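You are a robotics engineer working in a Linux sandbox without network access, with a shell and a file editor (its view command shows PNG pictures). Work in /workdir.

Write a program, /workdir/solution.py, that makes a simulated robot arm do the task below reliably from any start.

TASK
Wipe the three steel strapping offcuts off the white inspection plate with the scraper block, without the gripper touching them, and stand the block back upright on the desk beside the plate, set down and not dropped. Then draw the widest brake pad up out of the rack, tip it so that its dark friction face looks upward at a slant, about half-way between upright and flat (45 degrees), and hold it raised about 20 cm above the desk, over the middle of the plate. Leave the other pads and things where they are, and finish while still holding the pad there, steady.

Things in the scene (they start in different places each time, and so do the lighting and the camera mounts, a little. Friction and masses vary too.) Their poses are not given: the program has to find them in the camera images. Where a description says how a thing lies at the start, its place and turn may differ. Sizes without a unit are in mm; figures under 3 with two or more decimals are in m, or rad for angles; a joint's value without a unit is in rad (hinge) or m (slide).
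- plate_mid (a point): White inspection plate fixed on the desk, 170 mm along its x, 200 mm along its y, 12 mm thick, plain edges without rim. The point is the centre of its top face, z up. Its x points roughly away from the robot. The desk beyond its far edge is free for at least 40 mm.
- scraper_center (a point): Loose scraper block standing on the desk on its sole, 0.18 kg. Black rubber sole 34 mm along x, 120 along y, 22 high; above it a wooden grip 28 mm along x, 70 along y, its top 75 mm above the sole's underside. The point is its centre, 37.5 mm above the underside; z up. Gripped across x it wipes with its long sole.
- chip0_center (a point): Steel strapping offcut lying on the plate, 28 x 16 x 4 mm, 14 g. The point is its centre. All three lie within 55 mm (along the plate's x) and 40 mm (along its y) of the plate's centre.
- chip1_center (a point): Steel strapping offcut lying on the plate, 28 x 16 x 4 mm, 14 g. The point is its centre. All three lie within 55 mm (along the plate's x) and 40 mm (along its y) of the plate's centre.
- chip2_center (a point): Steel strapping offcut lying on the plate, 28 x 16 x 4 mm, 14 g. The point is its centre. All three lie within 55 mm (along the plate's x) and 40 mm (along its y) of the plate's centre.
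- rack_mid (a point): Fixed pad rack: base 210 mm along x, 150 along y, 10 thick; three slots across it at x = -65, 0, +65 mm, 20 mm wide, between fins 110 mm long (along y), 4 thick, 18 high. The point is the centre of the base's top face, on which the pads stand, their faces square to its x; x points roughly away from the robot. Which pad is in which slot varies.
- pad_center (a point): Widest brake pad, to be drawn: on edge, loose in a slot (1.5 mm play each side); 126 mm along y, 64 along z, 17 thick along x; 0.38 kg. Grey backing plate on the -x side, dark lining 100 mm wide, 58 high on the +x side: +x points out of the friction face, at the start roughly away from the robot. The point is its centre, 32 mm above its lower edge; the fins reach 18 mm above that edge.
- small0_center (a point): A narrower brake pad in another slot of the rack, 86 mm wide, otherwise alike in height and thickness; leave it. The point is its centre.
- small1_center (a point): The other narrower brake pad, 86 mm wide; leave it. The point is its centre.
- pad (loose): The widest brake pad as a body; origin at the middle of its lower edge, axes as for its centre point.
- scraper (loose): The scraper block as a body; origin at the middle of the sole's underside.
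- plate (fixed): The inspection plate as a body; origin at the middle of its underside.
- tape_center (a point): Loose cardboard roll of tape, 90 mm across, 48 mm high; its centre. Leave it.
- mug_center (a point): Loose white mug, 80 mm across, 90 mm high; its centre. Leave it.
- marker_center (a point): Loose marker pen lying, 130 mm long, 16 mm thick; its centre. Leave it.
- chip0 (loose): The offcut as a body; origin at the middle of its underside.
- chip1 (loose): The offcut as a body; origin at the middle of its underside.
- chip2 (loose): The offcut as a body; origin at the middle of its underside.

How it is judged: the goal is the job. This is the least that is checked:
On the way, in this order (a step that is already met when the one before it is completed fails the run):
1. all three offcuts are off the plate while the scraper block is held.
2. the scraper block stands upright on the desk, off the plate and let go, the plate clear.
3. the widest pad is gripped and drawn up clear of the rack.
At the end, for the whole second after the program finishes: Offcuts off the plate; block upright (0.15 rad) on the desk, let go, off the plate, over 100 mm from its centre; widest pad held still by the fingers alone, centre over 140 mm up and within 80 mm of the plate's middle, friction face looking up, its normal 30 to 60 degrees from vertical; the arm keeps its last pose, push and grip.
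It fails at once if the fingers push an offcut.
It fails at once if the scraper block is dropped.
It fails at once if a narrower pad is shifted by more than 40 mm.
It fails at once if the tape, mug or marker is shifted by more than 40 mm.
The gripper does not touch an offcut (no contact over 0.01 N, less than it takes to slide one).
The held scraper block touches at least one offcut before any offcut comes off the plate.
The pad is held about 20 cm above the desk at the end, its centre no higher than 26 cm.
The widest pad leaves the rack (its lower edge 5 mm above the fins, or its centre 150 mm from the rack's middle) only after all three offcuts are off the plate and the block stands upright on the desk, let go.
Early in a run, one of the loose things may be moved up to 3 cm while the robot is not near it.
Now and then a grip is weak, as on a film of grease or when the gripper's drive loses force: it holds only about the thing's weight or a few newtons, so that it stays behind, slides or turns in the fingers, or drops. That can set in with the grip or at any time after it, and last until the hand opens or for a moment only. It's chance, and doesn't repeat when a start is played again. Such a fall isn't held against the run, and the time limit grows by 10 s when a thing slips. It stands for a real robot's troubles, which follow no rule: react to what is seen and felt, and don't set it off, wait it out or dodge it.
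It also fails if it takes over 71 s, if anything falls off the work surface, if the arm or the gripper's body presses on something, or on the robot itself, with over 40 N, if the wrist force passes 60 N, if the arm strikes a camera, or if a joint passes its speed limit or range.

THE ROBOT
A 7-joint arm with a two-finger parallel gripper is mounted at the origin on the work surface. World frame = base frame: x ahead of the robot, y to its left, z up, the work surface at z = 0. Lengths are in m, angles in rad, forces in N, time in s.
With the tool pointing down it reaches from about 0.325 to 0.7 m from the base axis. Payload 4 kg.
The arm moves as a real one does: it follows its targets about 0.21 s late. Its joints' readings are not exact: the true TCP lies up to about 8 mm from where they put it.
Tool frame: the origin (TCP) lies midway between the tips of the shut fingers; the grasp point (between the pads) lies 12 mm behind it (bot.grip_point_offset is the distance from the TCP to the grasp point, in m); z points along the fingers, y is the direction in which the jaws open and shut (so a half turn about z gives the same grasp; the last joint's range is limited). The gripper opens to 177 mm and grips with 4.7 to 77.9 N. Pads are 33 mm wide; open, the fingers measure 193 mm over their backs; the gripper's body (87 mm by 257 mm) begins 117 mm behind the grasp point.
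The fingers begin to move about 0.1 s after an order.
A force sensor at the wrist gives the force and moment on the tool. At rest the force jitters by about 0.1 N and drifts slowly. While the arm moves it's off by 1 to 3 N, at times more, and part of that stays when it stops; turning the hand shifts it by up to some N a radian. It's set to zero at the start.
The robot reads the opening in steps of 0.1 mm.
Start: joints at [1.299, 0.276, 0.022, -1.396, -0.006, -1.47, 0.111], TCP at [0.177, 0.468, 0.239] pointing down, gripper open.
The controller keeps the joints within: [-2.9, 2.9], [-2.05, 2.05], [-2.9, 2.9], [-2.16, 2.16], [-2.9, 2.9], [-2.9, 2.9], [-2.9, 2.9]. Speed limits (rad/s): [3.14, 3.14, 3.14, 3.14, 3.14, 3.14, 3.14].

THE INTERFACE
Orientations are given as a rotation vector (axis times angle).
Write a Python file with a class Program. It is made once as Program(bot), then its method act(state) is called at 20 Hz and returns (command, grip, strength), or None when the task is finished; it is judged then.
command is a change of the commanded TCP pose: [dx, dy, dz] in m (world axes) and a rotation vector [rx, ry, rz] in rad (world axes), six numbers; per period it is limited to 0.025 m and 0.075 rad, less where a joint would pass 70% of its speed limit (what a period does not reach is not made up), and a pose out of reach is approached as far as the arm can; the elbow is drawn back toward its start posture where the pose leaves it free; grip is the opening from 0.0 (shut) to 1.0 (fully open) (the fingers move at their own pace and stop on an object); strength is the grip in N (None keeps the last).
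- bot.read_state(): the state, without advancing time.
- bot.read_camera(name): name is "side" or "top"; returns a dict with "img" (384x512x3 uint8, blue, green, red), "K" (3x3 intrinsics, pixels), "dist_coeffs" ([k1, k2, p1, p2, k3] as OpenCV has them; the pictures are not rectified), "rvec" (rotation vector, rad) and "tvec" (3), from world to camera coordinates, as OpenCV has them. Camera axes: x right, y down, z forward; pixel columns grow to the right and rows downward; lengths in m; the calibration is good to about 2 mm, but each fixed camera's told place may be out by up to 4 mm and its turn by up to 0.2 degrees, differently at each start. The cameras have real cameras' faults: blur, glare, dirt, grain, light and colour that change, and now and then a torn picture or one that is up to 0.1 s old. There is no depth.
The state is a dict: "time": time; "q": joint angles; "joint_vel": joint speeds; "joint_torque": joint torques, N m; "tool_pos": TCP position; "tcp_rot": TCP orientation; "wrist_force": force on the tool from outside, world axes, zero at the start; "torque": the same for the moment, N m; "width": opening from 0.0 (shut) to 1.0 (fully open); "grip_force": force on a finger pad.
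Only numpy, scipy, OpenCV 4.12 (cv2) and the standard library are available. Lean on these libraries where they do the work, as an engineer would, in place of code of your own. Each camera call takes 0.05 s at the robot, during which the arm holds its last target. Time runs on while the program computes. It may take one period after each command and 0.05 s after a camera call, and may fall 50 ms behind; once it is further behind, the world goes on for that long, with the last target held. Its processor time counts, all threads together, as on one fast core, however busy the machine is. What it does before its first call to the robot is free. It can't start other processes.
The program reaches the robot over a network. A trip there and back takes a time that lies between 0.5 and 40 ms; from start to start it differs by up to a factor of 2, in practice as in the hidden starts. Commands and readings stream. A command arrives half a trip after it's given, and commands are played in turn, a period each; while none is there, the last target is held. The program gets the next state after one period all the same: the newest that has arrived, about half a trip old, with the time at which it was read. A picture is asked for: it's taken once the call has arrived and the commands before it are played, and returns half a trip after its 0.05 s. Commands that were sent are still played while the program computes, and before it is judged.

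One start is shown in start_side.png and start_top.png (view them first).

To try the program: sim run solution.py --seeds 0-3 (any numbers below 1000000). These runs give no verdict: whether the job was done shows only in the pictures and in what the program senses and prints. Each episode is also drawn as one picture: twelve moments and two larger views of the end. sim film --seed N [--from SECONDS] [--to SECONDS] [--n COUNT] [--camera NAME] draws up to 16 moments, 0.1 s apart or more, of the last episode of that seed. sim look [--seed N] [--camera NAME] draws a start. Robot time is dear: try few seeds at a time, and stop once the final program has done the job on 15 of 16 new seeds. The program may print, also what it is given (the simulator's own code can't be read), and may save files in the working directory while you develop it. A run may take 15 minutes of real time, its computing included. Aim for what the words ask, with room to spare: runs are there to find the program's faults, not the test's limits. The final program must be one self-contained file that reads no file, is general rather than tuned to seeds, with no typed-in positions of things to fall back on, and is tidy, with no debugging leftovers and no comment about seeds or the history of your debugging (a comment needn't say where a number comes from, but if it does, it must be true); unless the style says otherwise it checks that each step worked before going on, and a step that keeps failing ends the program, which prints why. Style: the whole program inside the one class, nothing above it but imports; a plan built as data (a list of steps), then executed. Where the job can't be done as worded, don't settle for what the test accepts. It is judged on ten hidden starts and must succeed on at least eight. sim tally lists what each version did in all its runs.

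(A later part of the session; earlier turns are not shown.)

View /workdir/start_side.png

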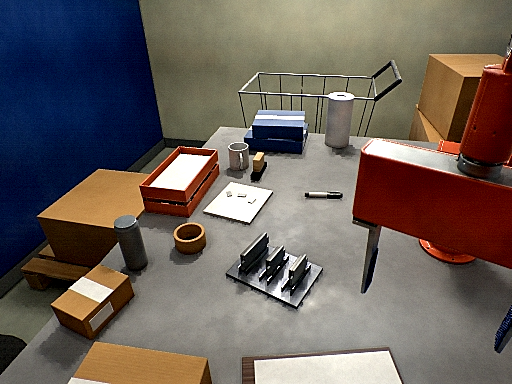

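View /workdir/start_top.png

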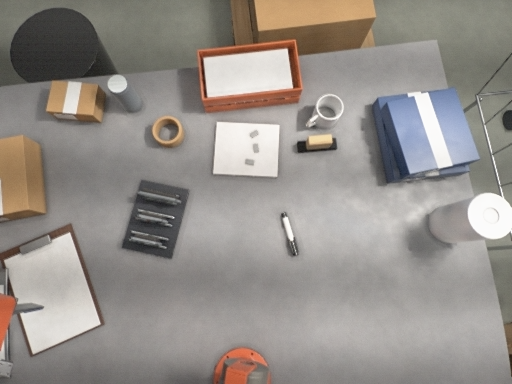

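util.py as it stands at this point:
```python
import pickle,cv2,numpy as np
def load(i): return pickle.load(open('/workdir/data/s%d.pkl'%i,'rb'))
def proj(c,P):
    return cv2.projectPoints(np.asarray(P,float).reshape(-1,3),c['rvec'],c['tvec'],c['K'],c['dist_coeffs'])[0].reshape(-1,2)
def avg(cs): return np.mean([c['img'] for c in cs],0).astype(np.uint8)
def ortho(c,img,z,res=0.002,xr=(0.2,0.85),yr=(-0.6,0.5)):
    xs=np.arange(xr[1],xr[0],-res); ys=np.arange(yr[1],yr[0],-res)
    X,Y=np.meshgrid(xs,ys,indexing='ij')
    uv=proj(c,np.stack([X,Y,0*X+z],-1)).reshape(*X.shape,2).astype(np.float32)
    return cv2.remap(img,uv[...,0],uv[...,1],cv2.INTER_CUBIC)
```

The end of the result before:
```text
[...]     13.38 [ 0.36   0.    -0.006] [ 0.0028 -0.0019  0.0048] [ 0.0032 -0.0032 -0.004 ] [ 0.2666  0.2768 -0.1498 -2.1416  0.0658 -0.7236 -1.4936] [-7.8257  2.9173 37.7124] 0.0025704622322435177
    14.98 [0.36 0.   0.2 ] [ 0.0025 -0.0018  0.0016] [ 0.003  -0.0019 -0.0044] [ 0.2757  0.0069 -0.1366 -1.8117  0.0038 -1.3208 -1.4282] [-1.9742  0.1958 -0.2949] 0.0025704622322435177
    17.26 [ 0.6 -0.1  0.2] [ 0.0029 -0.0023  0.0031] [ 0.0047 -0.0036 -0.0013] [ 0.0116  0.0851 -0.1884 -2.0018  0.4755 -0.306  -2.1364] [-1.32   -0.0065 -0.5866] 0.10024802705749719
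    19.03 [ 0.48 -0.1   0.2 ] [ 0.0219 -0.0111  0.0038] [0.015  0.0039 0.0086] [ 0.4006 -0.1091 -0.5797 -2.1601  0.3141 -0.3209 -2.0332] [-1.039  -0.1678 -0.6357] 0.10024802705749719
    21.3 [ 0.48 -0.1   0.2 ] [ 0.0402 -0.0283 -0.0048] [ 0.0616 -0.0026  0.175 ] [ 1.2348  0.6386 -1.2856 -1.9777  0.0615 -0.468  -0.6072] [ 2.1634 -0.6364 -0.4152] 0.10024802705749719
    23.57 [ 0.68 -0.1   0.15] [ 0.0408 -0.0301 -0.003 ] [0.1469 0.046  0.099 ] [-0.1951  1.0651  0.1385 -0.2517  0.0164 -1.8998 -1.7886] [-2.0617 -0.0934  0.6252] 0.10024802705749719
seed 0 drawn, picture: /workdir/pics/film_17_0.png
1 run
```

```bash
cd /workdir; cat > an.py <<'E'
from util import *
from scipy.spatial.transform import Rotation as Ro
from scipy.optimize import least_squares
np.set_printoptions(precision=4,suppress=True,linewidth=170)
log,pics=pickle.load(open('data/probe.pkl','rb'))
p=np.array([0.177,0.468,0.239])
for st,c,g in log:
    p=p+c[:3]
    if 11.8<st['time']<14 or st['time']<1.2: print(round(st['time'],3),p,st['tool_pos'],st['wrist_force'],st['torque'],round(st['width'],3))
Q=np.array([l[0]['q'] for l in log])[::5];P=np.array([l[0]['tool_pos'] for l in log])[::5];RR=Ro.from_rotvec([l[0]['tcp_rot'] for l in log][::5])
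def fk(q,a,sg):
    R=np.eye(3);p=np.zeros(3)
    for i in range(7):
        R=R@Ro.from_euler('zy'[i%2],q[i]*sg[i]).as_matrix()
        if i%2==0: p=p+R@np.array([a[4+i//2],0,a[i//2]])
    return p,R
for sg in ([1,1,1,-1,1,-1,1],[1,1,1,-1,1,1,1]):
    r=least_squares(lambda a:np.concatenate([fk(q,a,sg)[0]-p for q,p in zip(Q,P)]),[.3,.4,.4,.3,0,0,0,0]);print(r.x,np.abs(r.fun).max())
    print((fk(Q[0],r.x,sg)[1].T@RR[0].as_matrix()),(fk(Q[50],r.x,sg)[1].T@RR[50].as_matrix()))
ims=[]
for st,t,s in pics:
    o=[]
    for c in (t,s):
        im=c['img'].copy();u=proj(c,st['tool_pos'])[0];cv2.circle(im,tuple(u.round().astype(int)),2,(0,255,0),-1);o.append(im)
    ims.append(np.vstack(o))
cv2.imwrite('pics/z.png',np.vstack([np.hstack(ims[:4]),np.hstack(ims[4:8])]))
E
python3 an.py
```

View /workdir/pics/z.png

```text
0.0 [0.1779 0.4673 0.2389] [0.1737 0.4697 0.2362] [0. 0. 0.] [-0.0014 -0.0009 -0.002 ] 1.0
0.033 [0.1805 0.4652 0.2388] [0.1737 0.4697 0.2362] [ 0.2195 -0.0102 -0.0218] [-0.0079 -0.0113 -0.0011] 1.0
0.083 [0.1847 0.4618 0.2385] [0.1737 0.4697 0.2362] [-0.0203 -0.1405  0.0739] [ 0.0067 -0.0004 -0.0046] 1.0
0.133 [0.1904 0.4573 0.2382] [0.1737 0.4697 0.2362] [-0.0003 -0.1305  0.0543] [-0.0049 -0.0025 -0.0034] 0.995
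0.183 [0.1975 0.4517 0.2378] [0.1738 0.4697 0.2362] [-1.0936  0.6228  0.3236] [ 0.0379  0.1066 -0.0003] 0.962
0.233 [0.2057 0.4452 0.2373] [0.1751 0.4691 0.2364] [-1.5678  0.4147 -1.1383] [0.0365 0.0958 0.0023] 0.913
0.283 [0.2151 0.4377 0.2368] [0.1781 0.4675 0.2372] [-0.6291 -0.4126  0.1714] [ 0.0268  0.0721 -0.0005] 0.86
0.333 [0.2255 0.4295 0.2362] [0.1823 0.4644 0.2375] [-1.1747  0.6506  0.3654] [ 0.0231  0.0727 -0.0023] 0.805
0.383 [0.2367 0.4205 0.2355] [0.1877 0.4604 0.2375] [-1.6665  0.7669  0.8283] [0.0436 0.0658 0.0058] 0.748
0.433 [0.2486 0.411  0.2348] [0.1943 0.4556 0.2373] [-0.9163  0.0369  0.5174] [ 0.038   0.0537 -0.0024] 0.692
0.483 [0.2612 0.401  0.2341] [0.2018 0.4499 0.2369] [-0.5252  0.4765  0.2266] [ 0.0436  0.0687 -0.0052] 0.636
0.533 [0.2743 0.3907 0.2333] [0.2103 0.4434 0.2365] [-1.0836  1.2895 -1.6356] [ 0.0489  0.0654 -0.0055] 0.579
0.583 [0.2877 0.38   0.2325] [0.2199 0.4361 0.236 ] [-2.8063  0.6568 -0.7694] [0.0426 0.0812 0.0006] 0.523
0.633 [0.3014 0.3691 0.2317] [0.2304 0.428  0.2354] [-1.555   1.5235 -0.6825] [0.0398 0.0643 0.0002] 0.467
0.683 [0.3152 0.3581 0.2309] [0.2417 0.4193 0.2348] [-2.7106  1.108   0.1693] [0.0335 0.0782 0.0056] 0.41
0.733 [0.329  0.3472 0.2301] [0.2538 0.41   0.2342] [-2.1451 -0.2596 -0.2137] [ 0.0265  0.0475 -0.0026] 0.371
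0.783 [0.3426 0.3363 0.2293] [0.2663 0.4003 0.2335] [-2.5006  0.5084  0.293 ] [ 0.0364  0.0637 -0.0031] 0.357
0.833 [0.3561 0.3256 0.2285] [0.2794 0.3902 0.2328] [-2.8285 -0.2803  0.259 ] [ 0.0252  0.0732 -0.0014] 0.353
0.883 [0.3691 0.3152 0.2277] [0.2927 0.3798 0.2321] [-2.1633 -0.3514 -1.2293] [0.0154 0.0565 0.0089] 0.351
0.933 [0.3817 0.3053 0.227 ] [0.3061 0.3692 0.2322] [-1.7234 -0.0866 -1.3131] [0.024  0.0662 0.0018] 0.35
0.983 [0.3936 0.2958 0.2263] [0.3195 0.358  0.2317] [-2.2128 -0.509  -0.5994] [0.007  0.0378 0.0046] 0.35
1.033 [0.4049 0.2868 0.2256] [0.3322 0.3463 0.2303] [-1.4274  0.814   0.4444] [-0.0118  0.0651  0.0037] 0.35
1.083 [0.4152 0.2786 0.225 ] [0.3447 0.3349 0.2292] [-2.0101  1.2224  0.2078] [-0.0126  0.0646  0.0002] 0.35
1.133 [0.4246 0.2711 0.2245] [0.3572 0.324  0.2284] [-1.3969  0.6927 -0.5194] [-0.009   0.0716  0.0025] 0.35
1.183 [0.4329 0.2646 0.224 ] [0.3697 0.3136 0.2277] [-1.5251 -0.2492 -0.1605] [0.0108 0.0617 0.0078] 0.35
11.833 [ 0.3633 -0.0017  0.0048] [ 0.3629 -0.0019  0.0072] [-1.7885  0.0157 -0.2237] [0.0081 0.0677 0.0005] 0.003
11.883 [ 0.3633 -0.0017  0.0043] [ 0.3629 -0.0019  0.0067] [-1.7068 -0.1309 -0.2866] [ 0.002   0.0665 -0.0027] 0.003
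11.933 [ 0.3633 -0.0017  0.0038] [ 0.3629 -0.0019  0.0062] [-1.1421  0.0248 -0.059 ] [ 0.0109  0.0568 -0.0022] 0.003
11.983 [ 0.3633 -0.0017  0.0033] [ 0.3629 -0.0019  0.0057] [-1.4686  0.0082 -0.0976] [-0.0049  0.0634  0.0045] 0.003
12.033 [ 0.3633 -0.0017  0.0028] [ 0.3629 -0.0019  0.0052] [-1.727  -0.2427 -0.425 ] [0.0003 0.0696 0.0071] 0.003
12.083 [ 0.3633 -0.0017  0.0023] [ 0.3629 -0.0019  0.0047] [-1.6403  0.1176 -0.1081] [0.0092 0.0699 0.0042] 0.003
12.133 [ 0.3633 -0.0017  0.0018] [ 0.3629 -0.0019  0.0042] [-1.7206  0.0749 -0.2321] [0.0033 0.0738 0.0055] 0.003
12.183 [ 0.3633 -0.0017  0.0013] [ 0.3629 -0.0019  0.0037] [-1.7102  0.1716 -0.1959] [0.0048 0.0691 0.0049] 0.003
12.233 [ 0.3633 -0.0017  0.0008] [ 0.3629 -0.0019  0.0032] [-1.8192  0.2763  0.0241] [0.0092 0.0752 0.0043] 0.003
12.283 [ 0.3633 -0.0017  0.0003] [ 0.3629 -0.0019  0.0027] [-2.0393  0.3448 -0.1428] [0.0097 0.0844 0.0095] 0.003
12.333 [ 0.3633 -0.0017 -0.0002] [ 0.3629 -0.0019  0.0022] [-1.89    0.5428  0.2913] [0.0132 0.0847 0.0029] 0.003
12.383 [ 0.3633 -0.0017 -0.0007] [ 0.3629 -0.0019  0.0017] [-2.179   0.3977  0.1403] [0.0074 0.0893 0.0035] 0.003
12.433 [ 0.3633 -0.0017 -0.0012] [ 0.3629 -0.0019  0.0012] [-2.0418  0.3594 -0.0036] [0.003  0.0732 0.004 ] 0.003
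12.483 [ 0.3633 -0.0017 -0.0017] [ 0.3629 -0.0019  0.0007] [-1.6913  0.3741  0.1546] [0.0102 0.0669 0.0002] 0.003
12.533 [ 0.3633 -0.0017 -0.0022] [ 0.3629 -0.0019  0.0002] [-1.6648  0.6431  0.074 ] [0.0093 0.0662 0.0002] 0.003
12.583 [ 0.3633 -0.0017 -0.0027] [ 0.3629 -0.0019 -0.0003] [-1.5558  0.4096 -0.0634] [0.006  0.0669 0.0019] 0.003
12.633 [ 0.3633 -0.0017 -0.0032] [ 0.3629 -0.0019 -0.0008] [-1.958   0.3674  0.171 ] [ 0.009   0.0738 -0.001 ] 0.003
12.683 [ 0.3633 -0.0017 -0.0032] [ 0.3629 -0.0019 -0.001 ] [-3.1831  0.9564  9.7539] [0.184  0.4525 0.0017] 0.003
12.733 [ 0.3633 -0.0017 -0.0032] [ 0.3629 -0.0019 -0.0011] [-4.4385  1.6069 17.634 ] [ 0.3202  0.8074 -0.0065] 0.003
12.783 [ 0.3633 -0.0017 -0.0032] [ 0.3629 -0.0019 -0.0011] [-5.481   2.256  24.9633] [ 0.4534  1.1045 -0.0052] 0.003
12.833 [ 0.3633 -0.0017 -0.0032] [ 0.3629 -0.0019 -0.0012] [-6.2541  2.57   30.0896] [ 0.5454  1.3269 -0.0007] 0.003
12.883 [ 0.3633 -0.0017 -0.0032] [ 0.3629 -0.0019 -0.0012] [-6.8394  2.7858 33.2151] [ 0.5907  1.4712 -0.0088] 0.003
12.933 [ 0.3633 -0.0017 -0.0032] [ 0.3629 -0.0019 -0.0012] [-7.2921  2.8676 35.0124] [ 0.6196  1.5709 -0.0076] 0.003
12.983 [ 0.3633 -0.0017 -0.0032] [ 0.3628 -0.0019 -0.0012] [-7.4795  2.8508 36.201 ] [ 0.634   1.6265 -0.0103] 0.003
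13.033 [ 0.3633 -0.0017 -0.0032] [ 0.3629 -0.0019 -0.0012] [-7.5876  2.8754 36.8246] [ 0.6367  1.6665 -0.005 ] 0.003
13.083 [ 0.3633 -0.0017 -0.0032] [ 0.3629 -0.0019 -0.0012] [-7.6527  2.9003 37.2741] [ 0.6369  1.6966 -0.0065] 0.003
13.133 [ 0.3633 -0.0017 -0.0032] [ 0.3629 -0.0019 -0.0012] [-7.7935  2.9452 37.5573] [ 0.642   1.7102 -0.0065] 0.003
13.183 [ 0.3633 -0.0017 -0.0032] [ 0.3629 -0.0019 -0.0012] [-7.7944  2.9598 37.5662] [ 0.6435  1.7182 -0.0095] 0.003
13.233 [ 0.3633 -0.0017 -0.0032] [ 0.3629 -0.0019 -0.0012] [-7.7796  2.9404 37.6461] [ 0.6364  1.7319 -0.0072] 0.003
13.283 [ 0.3633 -0.0017 -0.0032] [ 0.3628 -0.0019 -0.0012] [-7.8631  2.813  37.7654] [ 0.6477  1.7329 -0.0101] 0.003
13.333 [ 0.3633 -0.0017 -0.0032] [ 0.3628 -0.0019 -0.0012] [-7.9099  2.9215 37.6975] [ 0.6471  1.7355 -0.0125] 0.003
13.383 [ 0.3633 -0.0017 -0.0017] [ 0.3628 -0.0019 -0.0012] [-7.8257  2.9173 37.7124] [ 0.6406  1.7368 -0.0037] 0.003
13.433 [ 0.3633 -0.0017  0.0026] [ 0.3629 -0.0019 -0.0012] [-7.9854  2.9475 37.8555] [ 0.6476  1.7379 -0.0141] 0.003
13.483 [ 0.3633 -0.0017  0.0093] [ 0.3629 -0.0019 -0.0012] [-7.9355  2.9814 37.7588] [ 0.6509  1.7327 -0.0132] 0.003
13.533 [ 0.3633 -0.0017  0.0182] [ 0.3629 -0.0019 -0.0012] [-7.7685  2.9592 37.4963] [ 0.6499  1.7201 -0.0112] 0.003
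13.583 [ 0.3633 -0.0017  0.029 ] [ 0.3629 -0.0019 -0.0012] [-6.8266  2.1237 29.83  ] [ 0.4571  1.4851 -0.012 ] 0.003
13.633 [ 0.3633 -0.0017  0.0413] [ 0.3629 -0.0018 -0.0009] [-1.4778 -0.7215 -0.1194] [-0.1571  0.0393  0.0112] 0.003
13.683 [ 0.3633 -0.0017  0.0548] [ 0.362  -0.002   0.0011] [-1.3741  0.6094 -1.3145] [0.0483 0.075  0.0035] 0.003
13.733 [ 0.3633 -0.0017  0.0693] [ 0.3604 -0.0027  0.0061] [-2.174   0.405  -0.9704] [0.0125 0.0684 0.0008] 0.003
13.783 [ 0.3633 -0.0017  0.0844] [ 0.3594 -0.0029  0.0132] [-2.2195 -0.1301 -0.7508] [0.0112 0.0898 0.0002] 0.003
13.833 [ 0.3633 -0.0017  0.0998] [ 0.3597 -0.0027  0.0221] [-2.6664 -0.7069 -0.7954] [0.0023 0.0644 0.0096] 0.003
13.883 [ 0.3633 -0.0017  0.1152] [ 0.3601 -0.0025  0.0327] [-2.7598 -0.6261 -1.1012] [ 0.006   0.0617 -0.0059] 0.003
13.933 [ 0.3633 -0.0017  0.1303] [ 0.3605 -0.0023  0.0446] [-2.8459 -0.5214 -0.6629] [-0.0012  0.0747  0.0065] 0.003
13.983 [ 0.3633 -0.0017  0.1448] [ 0.3609 -0.0022  0.0576] [-2.5296  0.1036  1.0526] [0.0105 0.0574 0.0019] 0.003
[ 0.271   0.3862  0.3858  0.3144 -0.0234  0.0427  0.0345  0.0464] 0.06700583735660187
[[-1.  0.  0.]
 [-0. -1. -0.]
 [ 0. -0.  1.]] [[-1. -0. -0.]
 [ 0. -1. -0.]
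 [-0. -0.  1.]]
[ 0.1905  0.2253  0.4315 -0.0218 -0.1067  0.1899  0.0353  0.0091] 0.17000067949184067
[[ 0.9544 -0.2191  0.203 ]
 [-0.2191 -0.9754 -0.0228]
 [ 0.203  -0.0228 -0.9789]] [[-0.9948  0.0675  0.0766]
 [ 0.0675 -0.1284  0.9894]
 [ 0.0766  0.9894  0.1231]]
```

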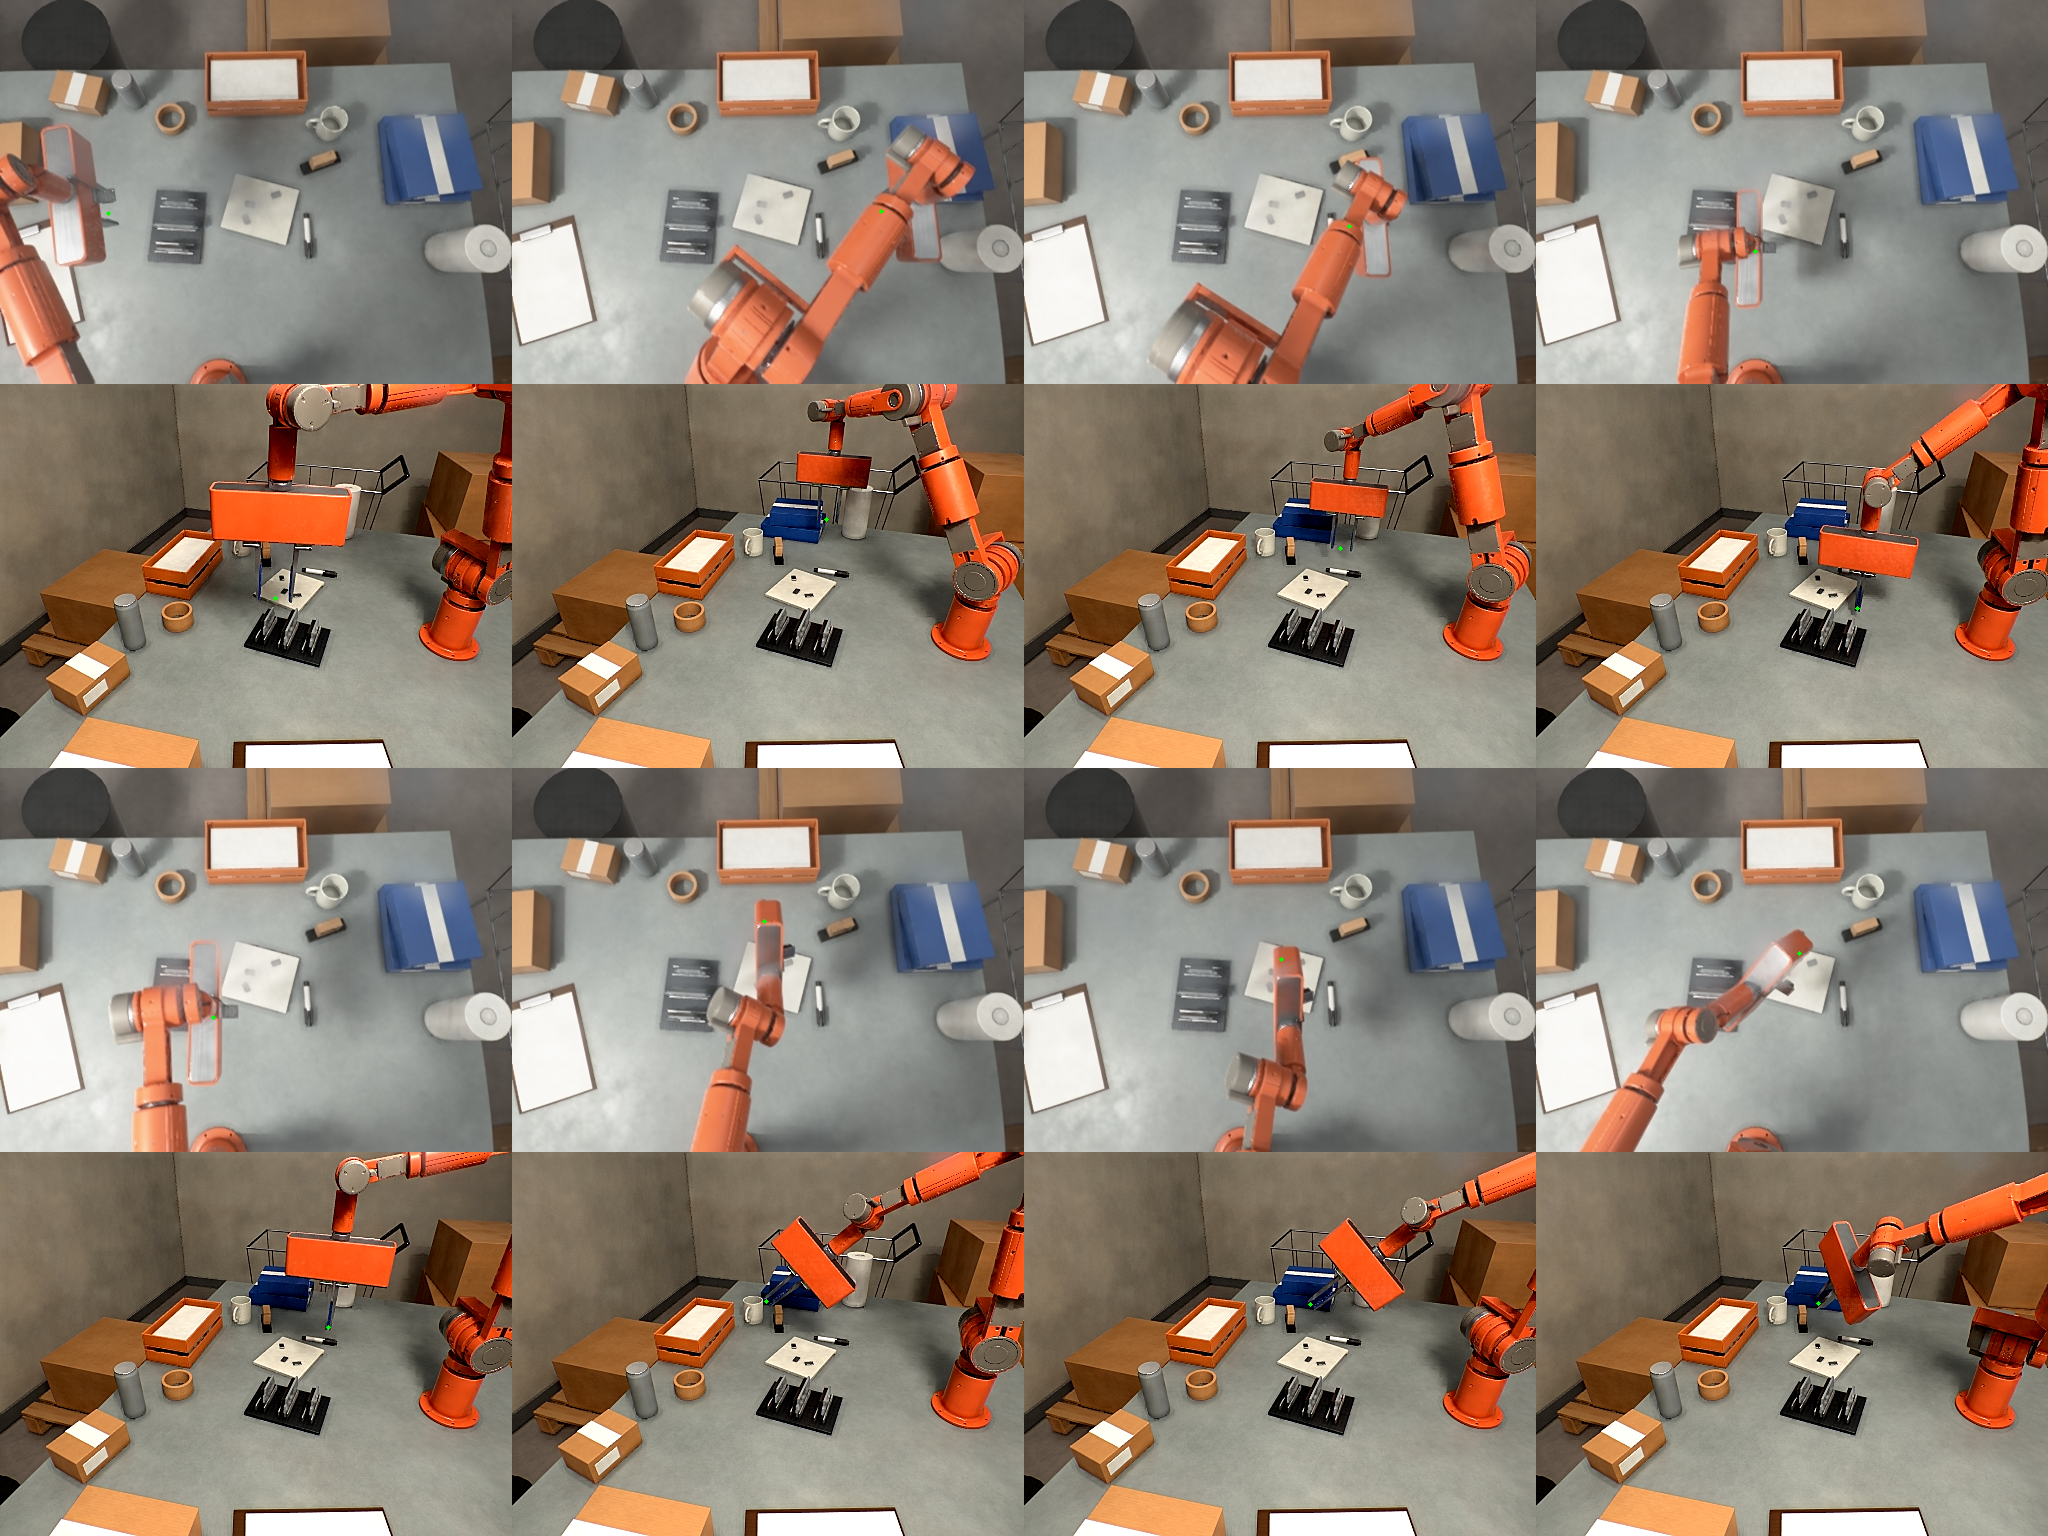

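```bash
cd /workdir; cat > an2.py <<'E'
from util import *
from scipy.spatial.transform import Rotation as Ro
from scipy.optimize import least_squares
np.set_printoptions(precision=4,suppress=True,linewidth=170)
log,pics=pickle.load(open('data/probe.pkl','rb'))
Q=np.array([l[0]['q'] for l in log])[::5];P=np.array([l[0]['tool_pos'] for l in log])[::5]
def rows(q):
    R=np.eye(3);o=[np.eye(3)]
    for i in range(7):
        R=R@Ro.from_euler('zy'[i%2],q[i]*[1,1,1,-1,1,-1,1][i]).as_matrix();o.append(R)
    return np.hstack(o)
A=np.vstack([rows(q) for q in Q]);x=np.linalg.lstsq(A,P.ravel(),rcond=1e-8)[0];print(x.reshape(-1,3),np.abs(A@x-P.ravel()).max())
ims=[]
for i,(u,v) in {10:(250,240),7:(242,244),8:(220,282),4:(255,298),3:(218,288),5:(258,268)}.items():
    d=load(i);im=avg(d['side'])[v-45:v+40,u-55:u+55];im=(255*(im/255.)**.6).astype(np.uint8);ims.append(cv2.resize(im,None,fx=6,fy=6,interpolation=cv2.INTER_CUBIC))
cv2.imwrite('pics/z.png',np.vstack([np.hstack(ims[:3]),np.hstack(ims[3:])]))
E
python3 an2.py
```

View /workdir/pics/z.png

```text
[[-0.      0.      0.117 ]
 [ 0.      0.0328  0.1169]
 [-0.      0.0328  0.2243]
 [ 0.     -0.0329  0.2243]
 [ 0.     -0.0329  0.1877]
 [-0.     -0.0263  0.1877]
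 [-0.     -0.0263  0.1944]
 [-0.     -0.      0.1944]] 1.3877787807814457e-15
```

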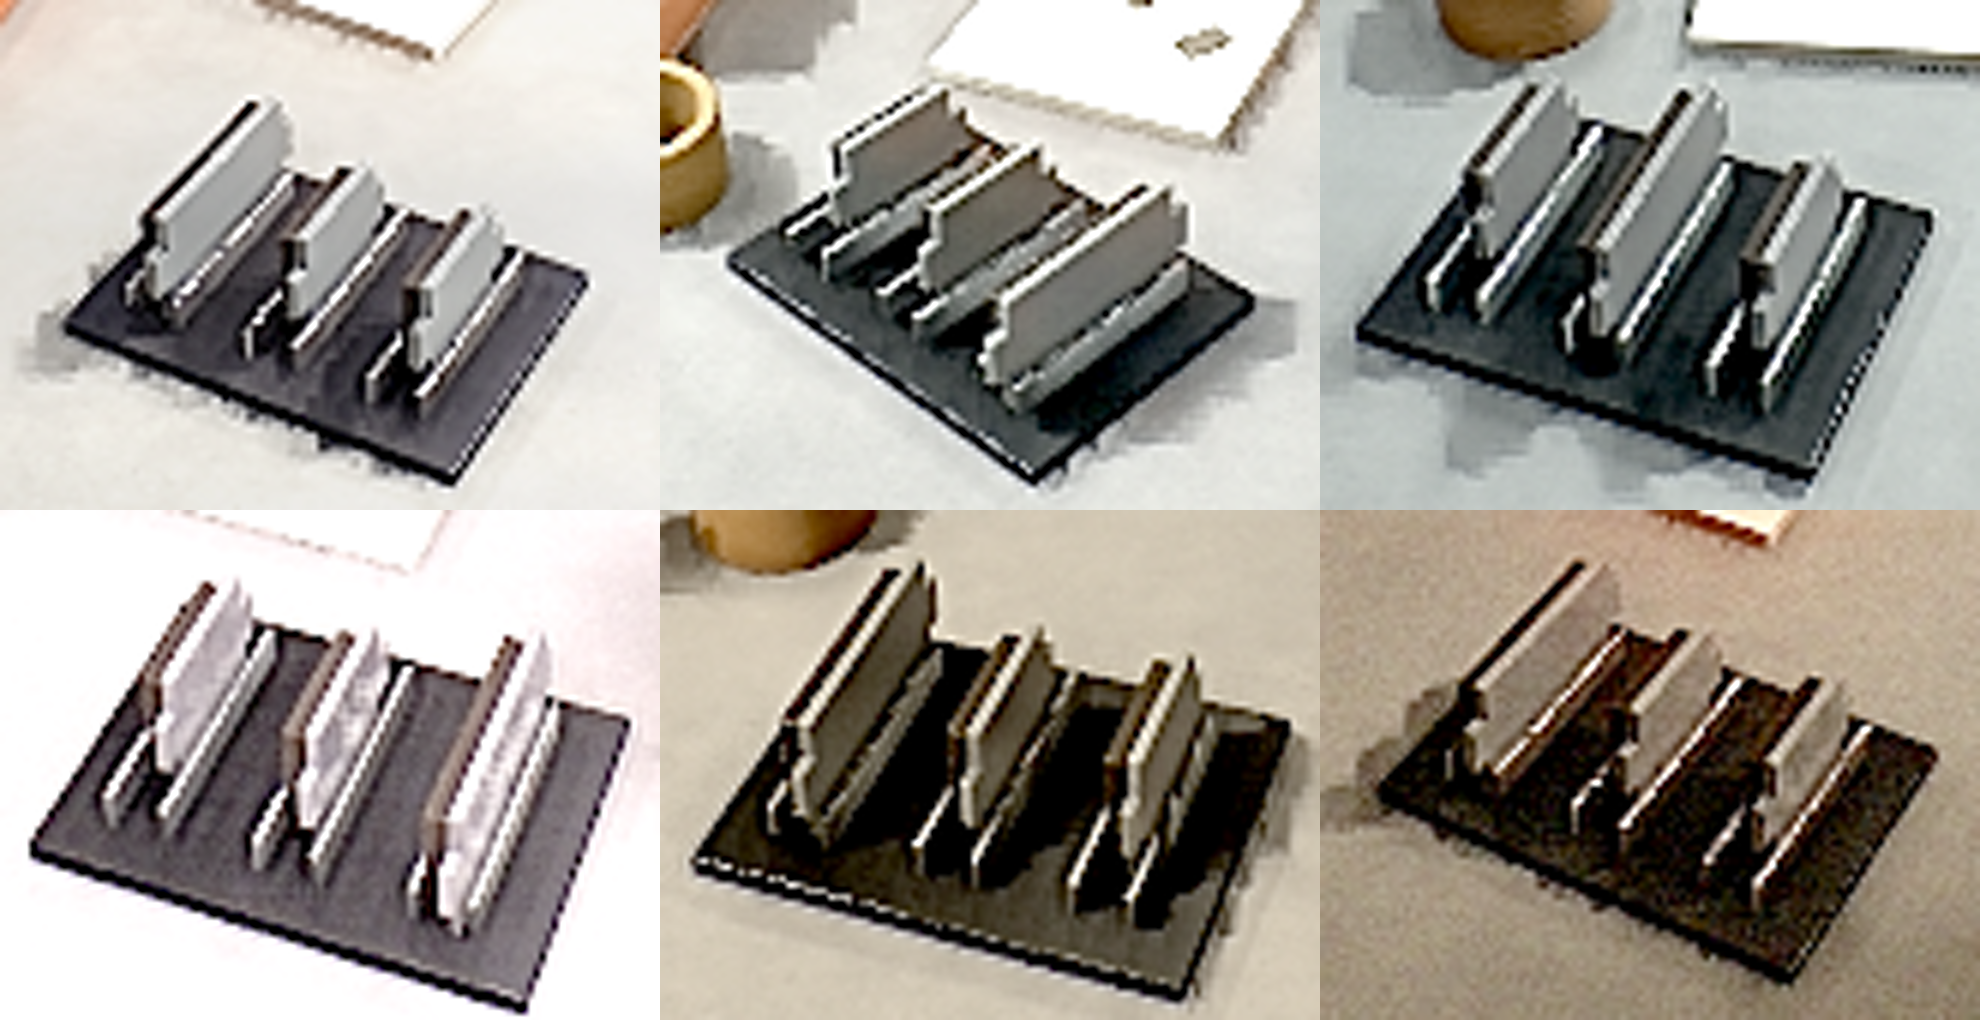

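```bash
cd /workdir; cat > vis.py <<'E'
import itertools
import cv2
import numpy as np
from scipy.spatial.transform import Rotation


class Program:
    # Shapes are lists of boxes (x0, x1, y0, y1, z0, z1) in the body's frame.
    PLATE = [(-.085, .085, -.100, .100, 0, .012)]
    CHIP = [(-.014, .014, -.008, .008, 0, .004)]
    SCRAPER = [(-.017, .017, -.060, .060, 0, .022), (-.014, .014, -.035, .035, .022, .075)]
    SLOTS = (-.065, 0., .065)
    RACK = [(-.105, .105, -.075, .075, 0, .010)] + [
        (x + s - .002, x + s + .002, -.055, .055, .010, .028) for x in SLOTS for s in (-.012, .012)]
    #VISION
    @staticmethod
    def pad_shape(width, x=0., y=0., z=0.):
        """Backing plate, its ears and the lining of a brake pad."""
        w = width / 2
        boxes = [(-.0085, -.0025, .008 - w, w - .008, 0, .064), (-.0085, -.0025, -w, w, .020, .044),
                 (-.0025, .0085, .013 - w, w - .013, .003, .061)]
        return [tuple(np.add(box, (x, x, y, y, z, z))) for box in boxes]

    @staticmethod
    def turn(yaw):
        c, s = np.cos(yaw), np.sin(yaw)
        return np.array([[c, -s, 0], [s, c, 0], [0, 0, 1]])

    def make_view(self, shots):
        """Merge the shots of one camera into a rectified picture with its edge field."""
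        shot = shots[0]
        stack = np.float32([s["img"] for s in shots])
        if len(shots) > 2:
            img = (stack.sum(0) - stack.min(0) - stack.max(0)) / (len(shots) - 2)
        else:
            img = stack.mean(0)
        maps = cv2.initUndistortRectifyMap(shot["K"], shot["dist_coeffs"], None, shot["K"],
                                           img.shape[1::-1], cv2.CV_32FC1)
        img = cv2.remap(img, *maps, cv2.INTER_CUBIC, borderMode=cv2.BORDER_REPLICATE)
        rot = cv2.Rodrigues(shot["rvec"])[0]
        return {"img": img, "edges": self.edge_field(img), "KR": shot["K"] @ rot, "eye": -rot.T @ shot["tvec"]}

    @staticmethod
    def edge_field(img):
        """Gradients as doubled-angle vectors, scaled by the contrast around them."""
        smooth = cv2.GaussianBlur(img, (0, 0), .6)
        gx, gy = cv2.Scharr(smooth, -1, 1, 0, scale=1 / 32), cv2.Scharr(smooth, -1, 0, 1, scale=1 / 32)
        xx, yy, xy = (cv2.transform(a, np.full((1, 3), 1 / 3)) for a in (gx * gx, gy * gy, gx * gy))
        energy = xx + yy + 1e-6
        floor = 6 * np.percentile(energy[::4, ::4], 35) + 1.
        scale = np.sqrt(energy * (cv2.GaussianBlur(energy, (0, 0), 2.5) + floor))
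        return np.dstack([(xx - yy) / scale, 2 * xy / scale])

    @staticmethod
    def project(view, points):
        p = (points - view["eye"]) @ view["KR"].T
        return p[..., :2] / p[..., 2:]

    @staticmethod
    def sample(img, pixels):
        return cv2.remap(img, np.float32(pixels), None, cv2.INTER_LINEAR)

    def plan_view(self, view, pose, half, cell):
        """The picture laid on the level plane through pose (x, y, z, yaw); columns run along its x."""
        axes = self.turn(pose[3])
        corner = pose[:3] - axes[:, :2] @ half
        to_pixel = view["KR"] @ np.column_stack([axes[:, :2] * cell, corner - view["eye"]])
        size = tuple(int(round(2 * h / cell)) + 1 for h in half)
        return cv2.warpPerspective(view["img"], to_pixel, size, flags=cv2.INTER_LINEAR | cv2.WARP_INVERSE_MAP,
                                   borderMode=cv2.BORDER_REPLICATE)

    def outline(self, shape, pose, view, hiders=()):
        """Points and directions along those edges of a shape that the camera can see."""
        points, along = [], []
        for box in np.reshape(shape, (-1, 3, 2)):
            for axis in range(3):
                length = box[axis, 1] - box[axis, 0]
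                n = int(length / .004)
                if n < 2:
                    continue
                others = [a for a in range(3) if a != axis]
                for corner in itertools.product(*box[others]):
                    line = np.empty((n, 3))
                    line[:, axis] = box[axis, 0] + (np.arange(n) + .5) * length / n
                    line[:, others] = corner
                    points.append(line)
                    along.append(np.tile(np.eye(3)[axis], (n, 1)))
        points, along = np.vstack(points), np.vstack(along)
        rays = (view["eye"] - pose[:3]) @ self.turn(pose[3]) - points
        solids = np.reshape(list(shape) + list(hiders), (-1, 1, 3, 2)) + (2e-4, -2e-4)
        hits = (solids - points[:, :, None]) / (rays[:, :, None] + 1e-12)
        seen = (np.maximum(hits.min(3).max(2), 0) > hits.max(3).min(2)).all(0)
        return points[seen], along[seen]

    def edge_scores(self, view, outline, poses):
        """How well the picture's edges follow an outline, point by point, for poses that lie close together."""
        points, along = outline
        c, s = np.cos(poses[:, 3:]), np.sin(poses[:, 3:])
        x, y, z = points.T
        world = np.dstack([c * x - s * y, s * x + c * y, z + 0 * c]) + poses[:, None, :3]
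        pixels = self.project(view, world)
        mid = len(poses) // 2
        step = self.project(view, world[mid] + .004 * along @ self.turn(poses[mid, 3]).T) - pixels[mid]
        du, dv = step.T
        normal = np.column_stack([dv * dv - du * du, -2 * du * dv]) / np.hypot(du, dv)[:, None]
        return (self.sample(view["edges"], pixels) * normal).sum(2), np.hypot(du, dv)

    def refine(self, shape, pose, views, span=.008, free=(1, 1, 0, 1), hiders=()):
        """Coarse-to-fine fit of a shape's edges. Returns the pose and its score."""
        pose = np.array(pose, float)
        outlines = [self.outline(shape, pose, v, hiders) for v in views]
        radius = np.abs(np.array(shape)[:, :4]).max()
        grid = np.array(list(itertools.product(*[np.linspace(-1, 1, 5) if f else [0] for f in free])))
        grid[:, 3] *= .7 / radius
        while True:
            poses = pose + grid * span
            fits = [self.edge_scores(v, o, poses) for v, o in zip(views, outlines)]
            scores = np.mean([score.sum(1) / length.sum() for score, length in fits], 0)
            pose = poses[scores.argmax()]
            span *= .4
            if span < .0005:
                return pose, scores.max()

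    def candidates(self, shape, views, area, half, yaws, cell, count):
        """Poses within a level area at which the top faces of a shape match the pictures best."""
        reach = int(np.hypot(*np.abs(np.reshape(shape, (-1, 3, 2))).max((0, 2))[:2]) / cell) + 2
        total = 0
        for top in {box[5] for box in shape}:
            plans = [self.plan_view(v, area + (0, 0, top, 0), np.add(half, reach * cell), cell) for v in views]
            field = cv2.GaussianBlur(sum(self.edge_field(p) for p in plans), (0, 0), .8)
            layers = []
            for yaw in yaws:
                stencil = np.zeros((2 * reach + 1, 2 * reach + 1, 2), np.float32)
                for x0, x1, y0, y1, _, z1 in shape:
                    if z1 != top:
                        continue
                    corners = np.array([(x0, y0), (x1, y0), (x1, y1), (x0, y1)]) @ self.turn(yaw)[:2, :2].T
                    corners = np.rint((corners / cell + reach) * 16).astype(int).tolist()
                    for k in range(4):
                        normal = np.array([np.cos(2 * yaw), np.sin(2 * yaw)]) * (1 if k % 2 else -1)
                        cv2.line(stencil, corners[k], corners[(k + 1) % 4], normal.tolist(), 1, cv2.LINE_8, 4)
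                layers.append(cv2.matchTemplate(field, stencil, cv2.TM_CCORR))
            total = total + np.array(layers)
        best, found = total.max(0), []
        for _ in range(count):
            row, col = np.unravel_index(best.argmax(), best.shape)
            offset = self.turn(area[3])[:, :2] @ (np.array([col, row]) * cell - half)
            found.append(area + np.append(offset, yaws[total[:, row, col].argmax()]))
            cv2.circle(best, (int(col), int(row)), 5, -1e9, -1)
        return found

    def colour(self, view, pose, points):
        """Median colour at points given in a body's frame."""
        world = pose[:3] + np.array(points) @ self.turn(pose[3]).T
        return np.median(self.sample(view["img"], self.project(view, world)[None])[0], 0)
    #END
E
cat > tv.py <<'E'
from util import *
from vis import Program
import time,sys
np.set_printoptions(precision=3,suppress=True,linewidth=190)
cv2.setNumThreads(1)
P=Program(); tiles=[]
def draw(im,v,shape,pose,col,k):
    pts,_=P.outline(shape,pose,v)
    for u in P.project(v,pose[:3]+pts@P.turn(pose[3]).T): cv2.circle(im,tuple(np.rint((u+.5)*k-.5).astype(int)),0,col,-1)
for i in range(16):
    d=load(i);t=time.process_time()
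    V=[P.make_view(d[c]) for c in ('top','side')]
    print(i,'view',round(time.process_time()-t,2))
    for name,shape,cs in (('plate',P.PLATE,P.PLATE),('rack',P.RACK,P.RACK[:1]),('scr',P.SCRAPER,P.SCRAPER)):
        t=time.process_time()
        C=P.candidates(cs,V,np.array([.52,0,0,0]),np.array([.26,.6]),np.arange(-.8,.81,.08),.004,5)
        t1=time.process_time()
        F=[[P.refine(shape,c,[v]) for v in V] for c in C]
        sc=[f[0][1]+f[1][1] for f in F]; b=int(np.argmax(sc))
        print('  ',name,b,np.array(sc),F[b][0][0],(F[b][1][0]-F[b][0][0])*1000,np.array([F[b][0][1],F[b][1][1]]),round(t1-t,2),round(time.process_time()-t1,2))
E
OMP_NUM_THREADS=1 python3 tv.py
```

```text
0 view 0.04
   plate 0 [2.963 1.886 2.064 1.015 1.131] [ 0.626 -0.111  0.     0.271] [ 1.856 -5.28   0.    -2.688] [1.708 1.255] 0.1 0.09
   rack 0 [1.872 0.252 0.599 1.243 1.247] [0.502 0.124 0.    0.212] [ 3.36  -4.256  0.    -4.267] [0.952 0.92 ] 0.1 0.29
   scr 0 [1.806 1.334 1.227 1.288 0.997] [ 0.399 -0.459  0.    -0.096] [ 2.112 -5.28   0.     7.467] [0.933 0.873] 0.2 0.08
1 view 0.03
   plate 0 [2.818 1.594 1.981 1.999 2.085] [ 0.488 -0.123  0.    -0.292] [-5.6    6.016  0.     8.512] [1.683 1.135] 0.11 0.09
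   rack 0 [1.758 0.255 0.541 0.467 0.557] [ 0.439  0.121  0.    -0.074] [ -3.424   2.08    0.    -13.227] [0.991 0.767] 0.11 0.32
   scr 0 [1.993 1.291 1.363 1.256 0.849] [ 0.622 -0.312  0.     0.334] [ -7.712   4.48    0.    -88.853] [1.009 0.984] 0.2 0.08
2 view 0.03
   plate 0 [3.07  2.295 1.82  1.561 1.092] [ 0.472 -0.149  0.    -0.025] [1.6  4.96 0.   0.  ] [1.708 1.361] 0.11 0.1
   rack 0 [1.592 0.41  0.273 0.579 0.861] [0.567 0.2   0.    0.334] [ 4.64  10.624  0.    -2.133] [0.699 0.893] 0.11 0.32
   scr 0 [1.939 1.374 1.866 1.335 0.641] [ 0.392 -0.364  0.    -0.016] [ 5.024  7.36   0.    72.8  ] [0.944 0.995] 0.22 0.08
3 view 0.03
   plate 0 [2.985 2.173 1.104 1.427 1.996] [ 0.532 -0.203  0.     0.052] [-0.512  0.768  0.     4.48 ] [1.669 1.316] 0.11 0.1
   rack 0 [1.394 0.27  0.698 0.644 0.145] [ 0.557  0.29   0.    -0.034] [3.744 4.544 0.    7.68 ] [0.686 0.708] 0.12 0.29
   scr 0 [1.786 1.065 1.066 0.834 0.993] [ 0.422 -0.439  0.    -0.13 ] [ 0.256 -4.768  0.    17.173] [0.941 0.844] 0.21 0.08
4 view 0.03
   plate 0 [2.704 1.566 1.63  0.963 0.952] [ 0.553  0.046  0.    -0.13 ] [ 0.     6.016  0.    -1.792] [1.684 1.02 ] 0.11 0.09
   rack 0 [1.853 0.172 0.65  0.359 1.23 ] [ 0.481  0.292  0.    -0.112] [ 1.216  1.472  0.    -1.067] [0.905 0.949] 0.11 0.32
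   scr 2 [1.212 1.165 1.949 0.952 1.111] [ 0.55  -0.373  0.    -0.367] [ 2.784  0.64   0.    29.493] [1.03  0.919] 0.21 0.08
5 view 0.02
   plate 0 [3.017 1.807 2.625 1.374 0.994] [ 0.529 -0.12   0.    -0.257] [ 3.744  7.616  0.    10.08 ] [1.71  1.307] 0.1 0.08
   rack 0 [1.626 0.645 0.513 0.246 0.557] [ 0.489  0.174  0.    -0.286] [2.976 5.76  0.    2.133] [1.011 0.615] 0.12 0.33
   scr 0 [1.77  1.113 1.031 0.968 1.213] [ 0.469 -0.303  0.     0.034] [  4.96   6.72   0.   -11.2 ] [0.965 0.806] 0.23 0.08
6 view 0.03
   plate 0 [2.968 1.628 1.914 1.293 1.367] [ 0.632  0.007  0.    -0.071] [ 2.144  1.536  0.    -4.032] [1.666 1.303] 0.12 0.1
   rack 0 [1.943 0.353 1.342 0.697 0.678] [0.557 0.314 0.    0.158] [ 3.68   2.656  0.    -2.56 ] [1.009 0.935] 0.12 0.33
   scr 0 [1.86  1.207 0.984 1.195 1.117] [ 0.404 -0.292  0.    -0.213] [  1.632  -1.216   0.    -11.2  ] [1.001 0.859] 0.22 0.08
7 view 0.03
   plate 0 [2.876 1.622 1.894 1.486 1.695] [ 0.54  -0.094  0.    -0.162] [4.128 4.    0.    8.512] [1.694 1.182] 0.11 0.09
   rack 0 [1.561 0.214 0.635 0.502 0.503] [ 0.556  0.143  0.    -0.502] [4.832 4.256 0.    3.84 ] [0.906 0.655] 0.11 0.31
   scr 0 [1.718 1.212 0.414 1.244 0.513] [ 0.599 -0.332  0.     0.378] [  4.     -0.96    0.    -18.293] [0.924 0.795] 0.22 0.08
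8 view 0.03
   plate 0 [3.116 2.171 2.122 1.025 1.579] [0.566 0.006 0.    0.169] [-2.496 -2.4    0.     2.912] [1.697 1.419] 0.11 0.09
   rack 0 [1.91  0.599 1.339 0.224 0.539] [ 0.597  0.265  0.    -0.1  ] [-1.536 -2.56   0.     1.067] [1.112 0.798] 0.11 0.31
   scr 2 [1.144 1.131 1.874 0.999 1.05 ] [ 0.422 -0.447  0.    -0.298] [-0.64  -7.36   0.    29.867] [0.941 0.933] 0.22 0.08
9 view 0.03
   plate 0 [2.713 2.357 1.776 1.361 1.571] [ 0.508 -0.045  0.     0.165] [-3.616 11.008  0.     4.48 ] [1.442 1.271] 0.12 0.09
   rack 0 [1.789 0.337 1.569 0.105 0.166] [0.596 0.276 0.    0.343] [-6.912  7.616  0.     1.707] [0.929 0.86 ] 0.11 0.33
   scr 1 [1.194 1.775 0.969 1.079 1.002] [ 0.4   -0.474  0.    -0.319] [ 0.    14.848  0.    22.027] [0.921 0.854] 0.21 0.07
10 view 0.03
   plate 4 [0.997 1.45  1.436 1.061 1.493] [ 0.587 -0.592  0.     0.119] [  4.     -7.936   0.    -15.68 ] [0.796 0.697] 0.09 0.08
   rack 0 [1.718 0.205 1.252 1.224 0.433] [ 0.529  0.133  0.    -0.242] [ 8.256 -1.088  0.     0.853] [1.064 0.655] 0.09 0.31
   scr 1 [1.223 1.658 0.916 1.142 1.165] [ 0.421 -0.283  0.     0.006] [13.056 -3.872  0.    65.333] [0.908 0.75 ] 0.21 0.07
11 view 0.02
   plate 0 [2.943 2.078 1.877 0.953 1.545] [ 0.652 -0.003  0.    -0.215] [-2.4    8.96   0.     7.168] [1.668 1.275] 0.11 0.1
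   rack 0 [1.916 0.25  0.725 0.741 0.513] [0.577 0.288 0.    0.296] [-2.4    7.008  0.     4.693] [0.932 0.984] 0.1 0.3
   scr 0 [1.974 1.431 1.354 1.111 0.847] [ 0.421 -0.27   0.     0.019] [0.256 6.784 0.    2.987] [1.036 0.938] 0.21 0.08
12 view 0.04
   plate 0 [2.868 1.748 1.982 1.669 1.174] [ 0.48   0.063  0.    -0.195] [1.024 0.384 0.    6.72 ] [1.696 1.171] 0.11 0.09
   rack 0 [1.965 0.588 0.507 0.48  0.512] [0.549 0.35  0.    0.437] [-0.224  1.408  0.    14.08 ] [0.988 0.977] 0.11 0.31
   scr 0 [1.795 1.119 1.003 1.187 0.599] [ 0.515 -0.362  0.    -0.052] [ 6.56  -1.632  0.    37.333] [0.949 0.846] 0.2 0.08
13 view 0.03
   plate 0 [2.899 2.024 2.145 1.055 1.706] [ 0.554 -0.109  0.    -0.143] [-4.384 -0.576  0.     4.928] [1.673 1.226] 0.1 0.09
   rack 0 [1.616 0.246 0.651 0.558 0.543] [0.479 0.304 0.    0.081] [-4.32   2.176  0.    21.547] [0.68  0.935] 0.1 0.29
   scr 0 [1.951 1.469 1.414 1.103 0.342] [ 0.448 -0.305  0.    -0.177] [-2.112 -1.984  0.    14.56 ] [1.02  0.931] 0.21 0.08
14 view 0.02
   plate 0 [3.036 1.885 1.67  1.575 2.028] [ 0.561 -0.209  0.     0.219] [ 3.872 -2.272  0.    -2.24 ] [1.701 1.334] 0.1 0.09
   rack 0 [1.676 1.292 0.315 0.476 0.392] [0.524 0.296 0.    0.131] [ 5.856 -2.656  0.     0.   ] [0.921 0.755] 0.11 0.31
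   scr 0 [1.946 1.729 1.412 1.285 1.025] [ 0.384 -0.288  0.     0.094] [  3.872  -4.96    0.    -15.68 ] [0.983 0.963] 0.22 0.09
15 view 0.03
   plate 0 [3.001 1.754 2.181 1.06  1.573] [ 0.587 -0.095  0.    -0.271] [-3.68   2.784  0.    -1.792] [1.705 1.295] 0.11 0.09
   rack 0 [1.801 0.625 0.523 0.464 0.582] [0.49  0.33  0.    0.525] [-2.24  1.76  0.    3.84] [0.951 0.85 ] 0.11 0.33
   scr 0 [1.775 1.253 1.213 1.259 1.225] [ 0.484 -0.282  0.     0.571] [ -2.112   2.368   0.    -26.507] [0.932 0.844] 0.2 0.07
```

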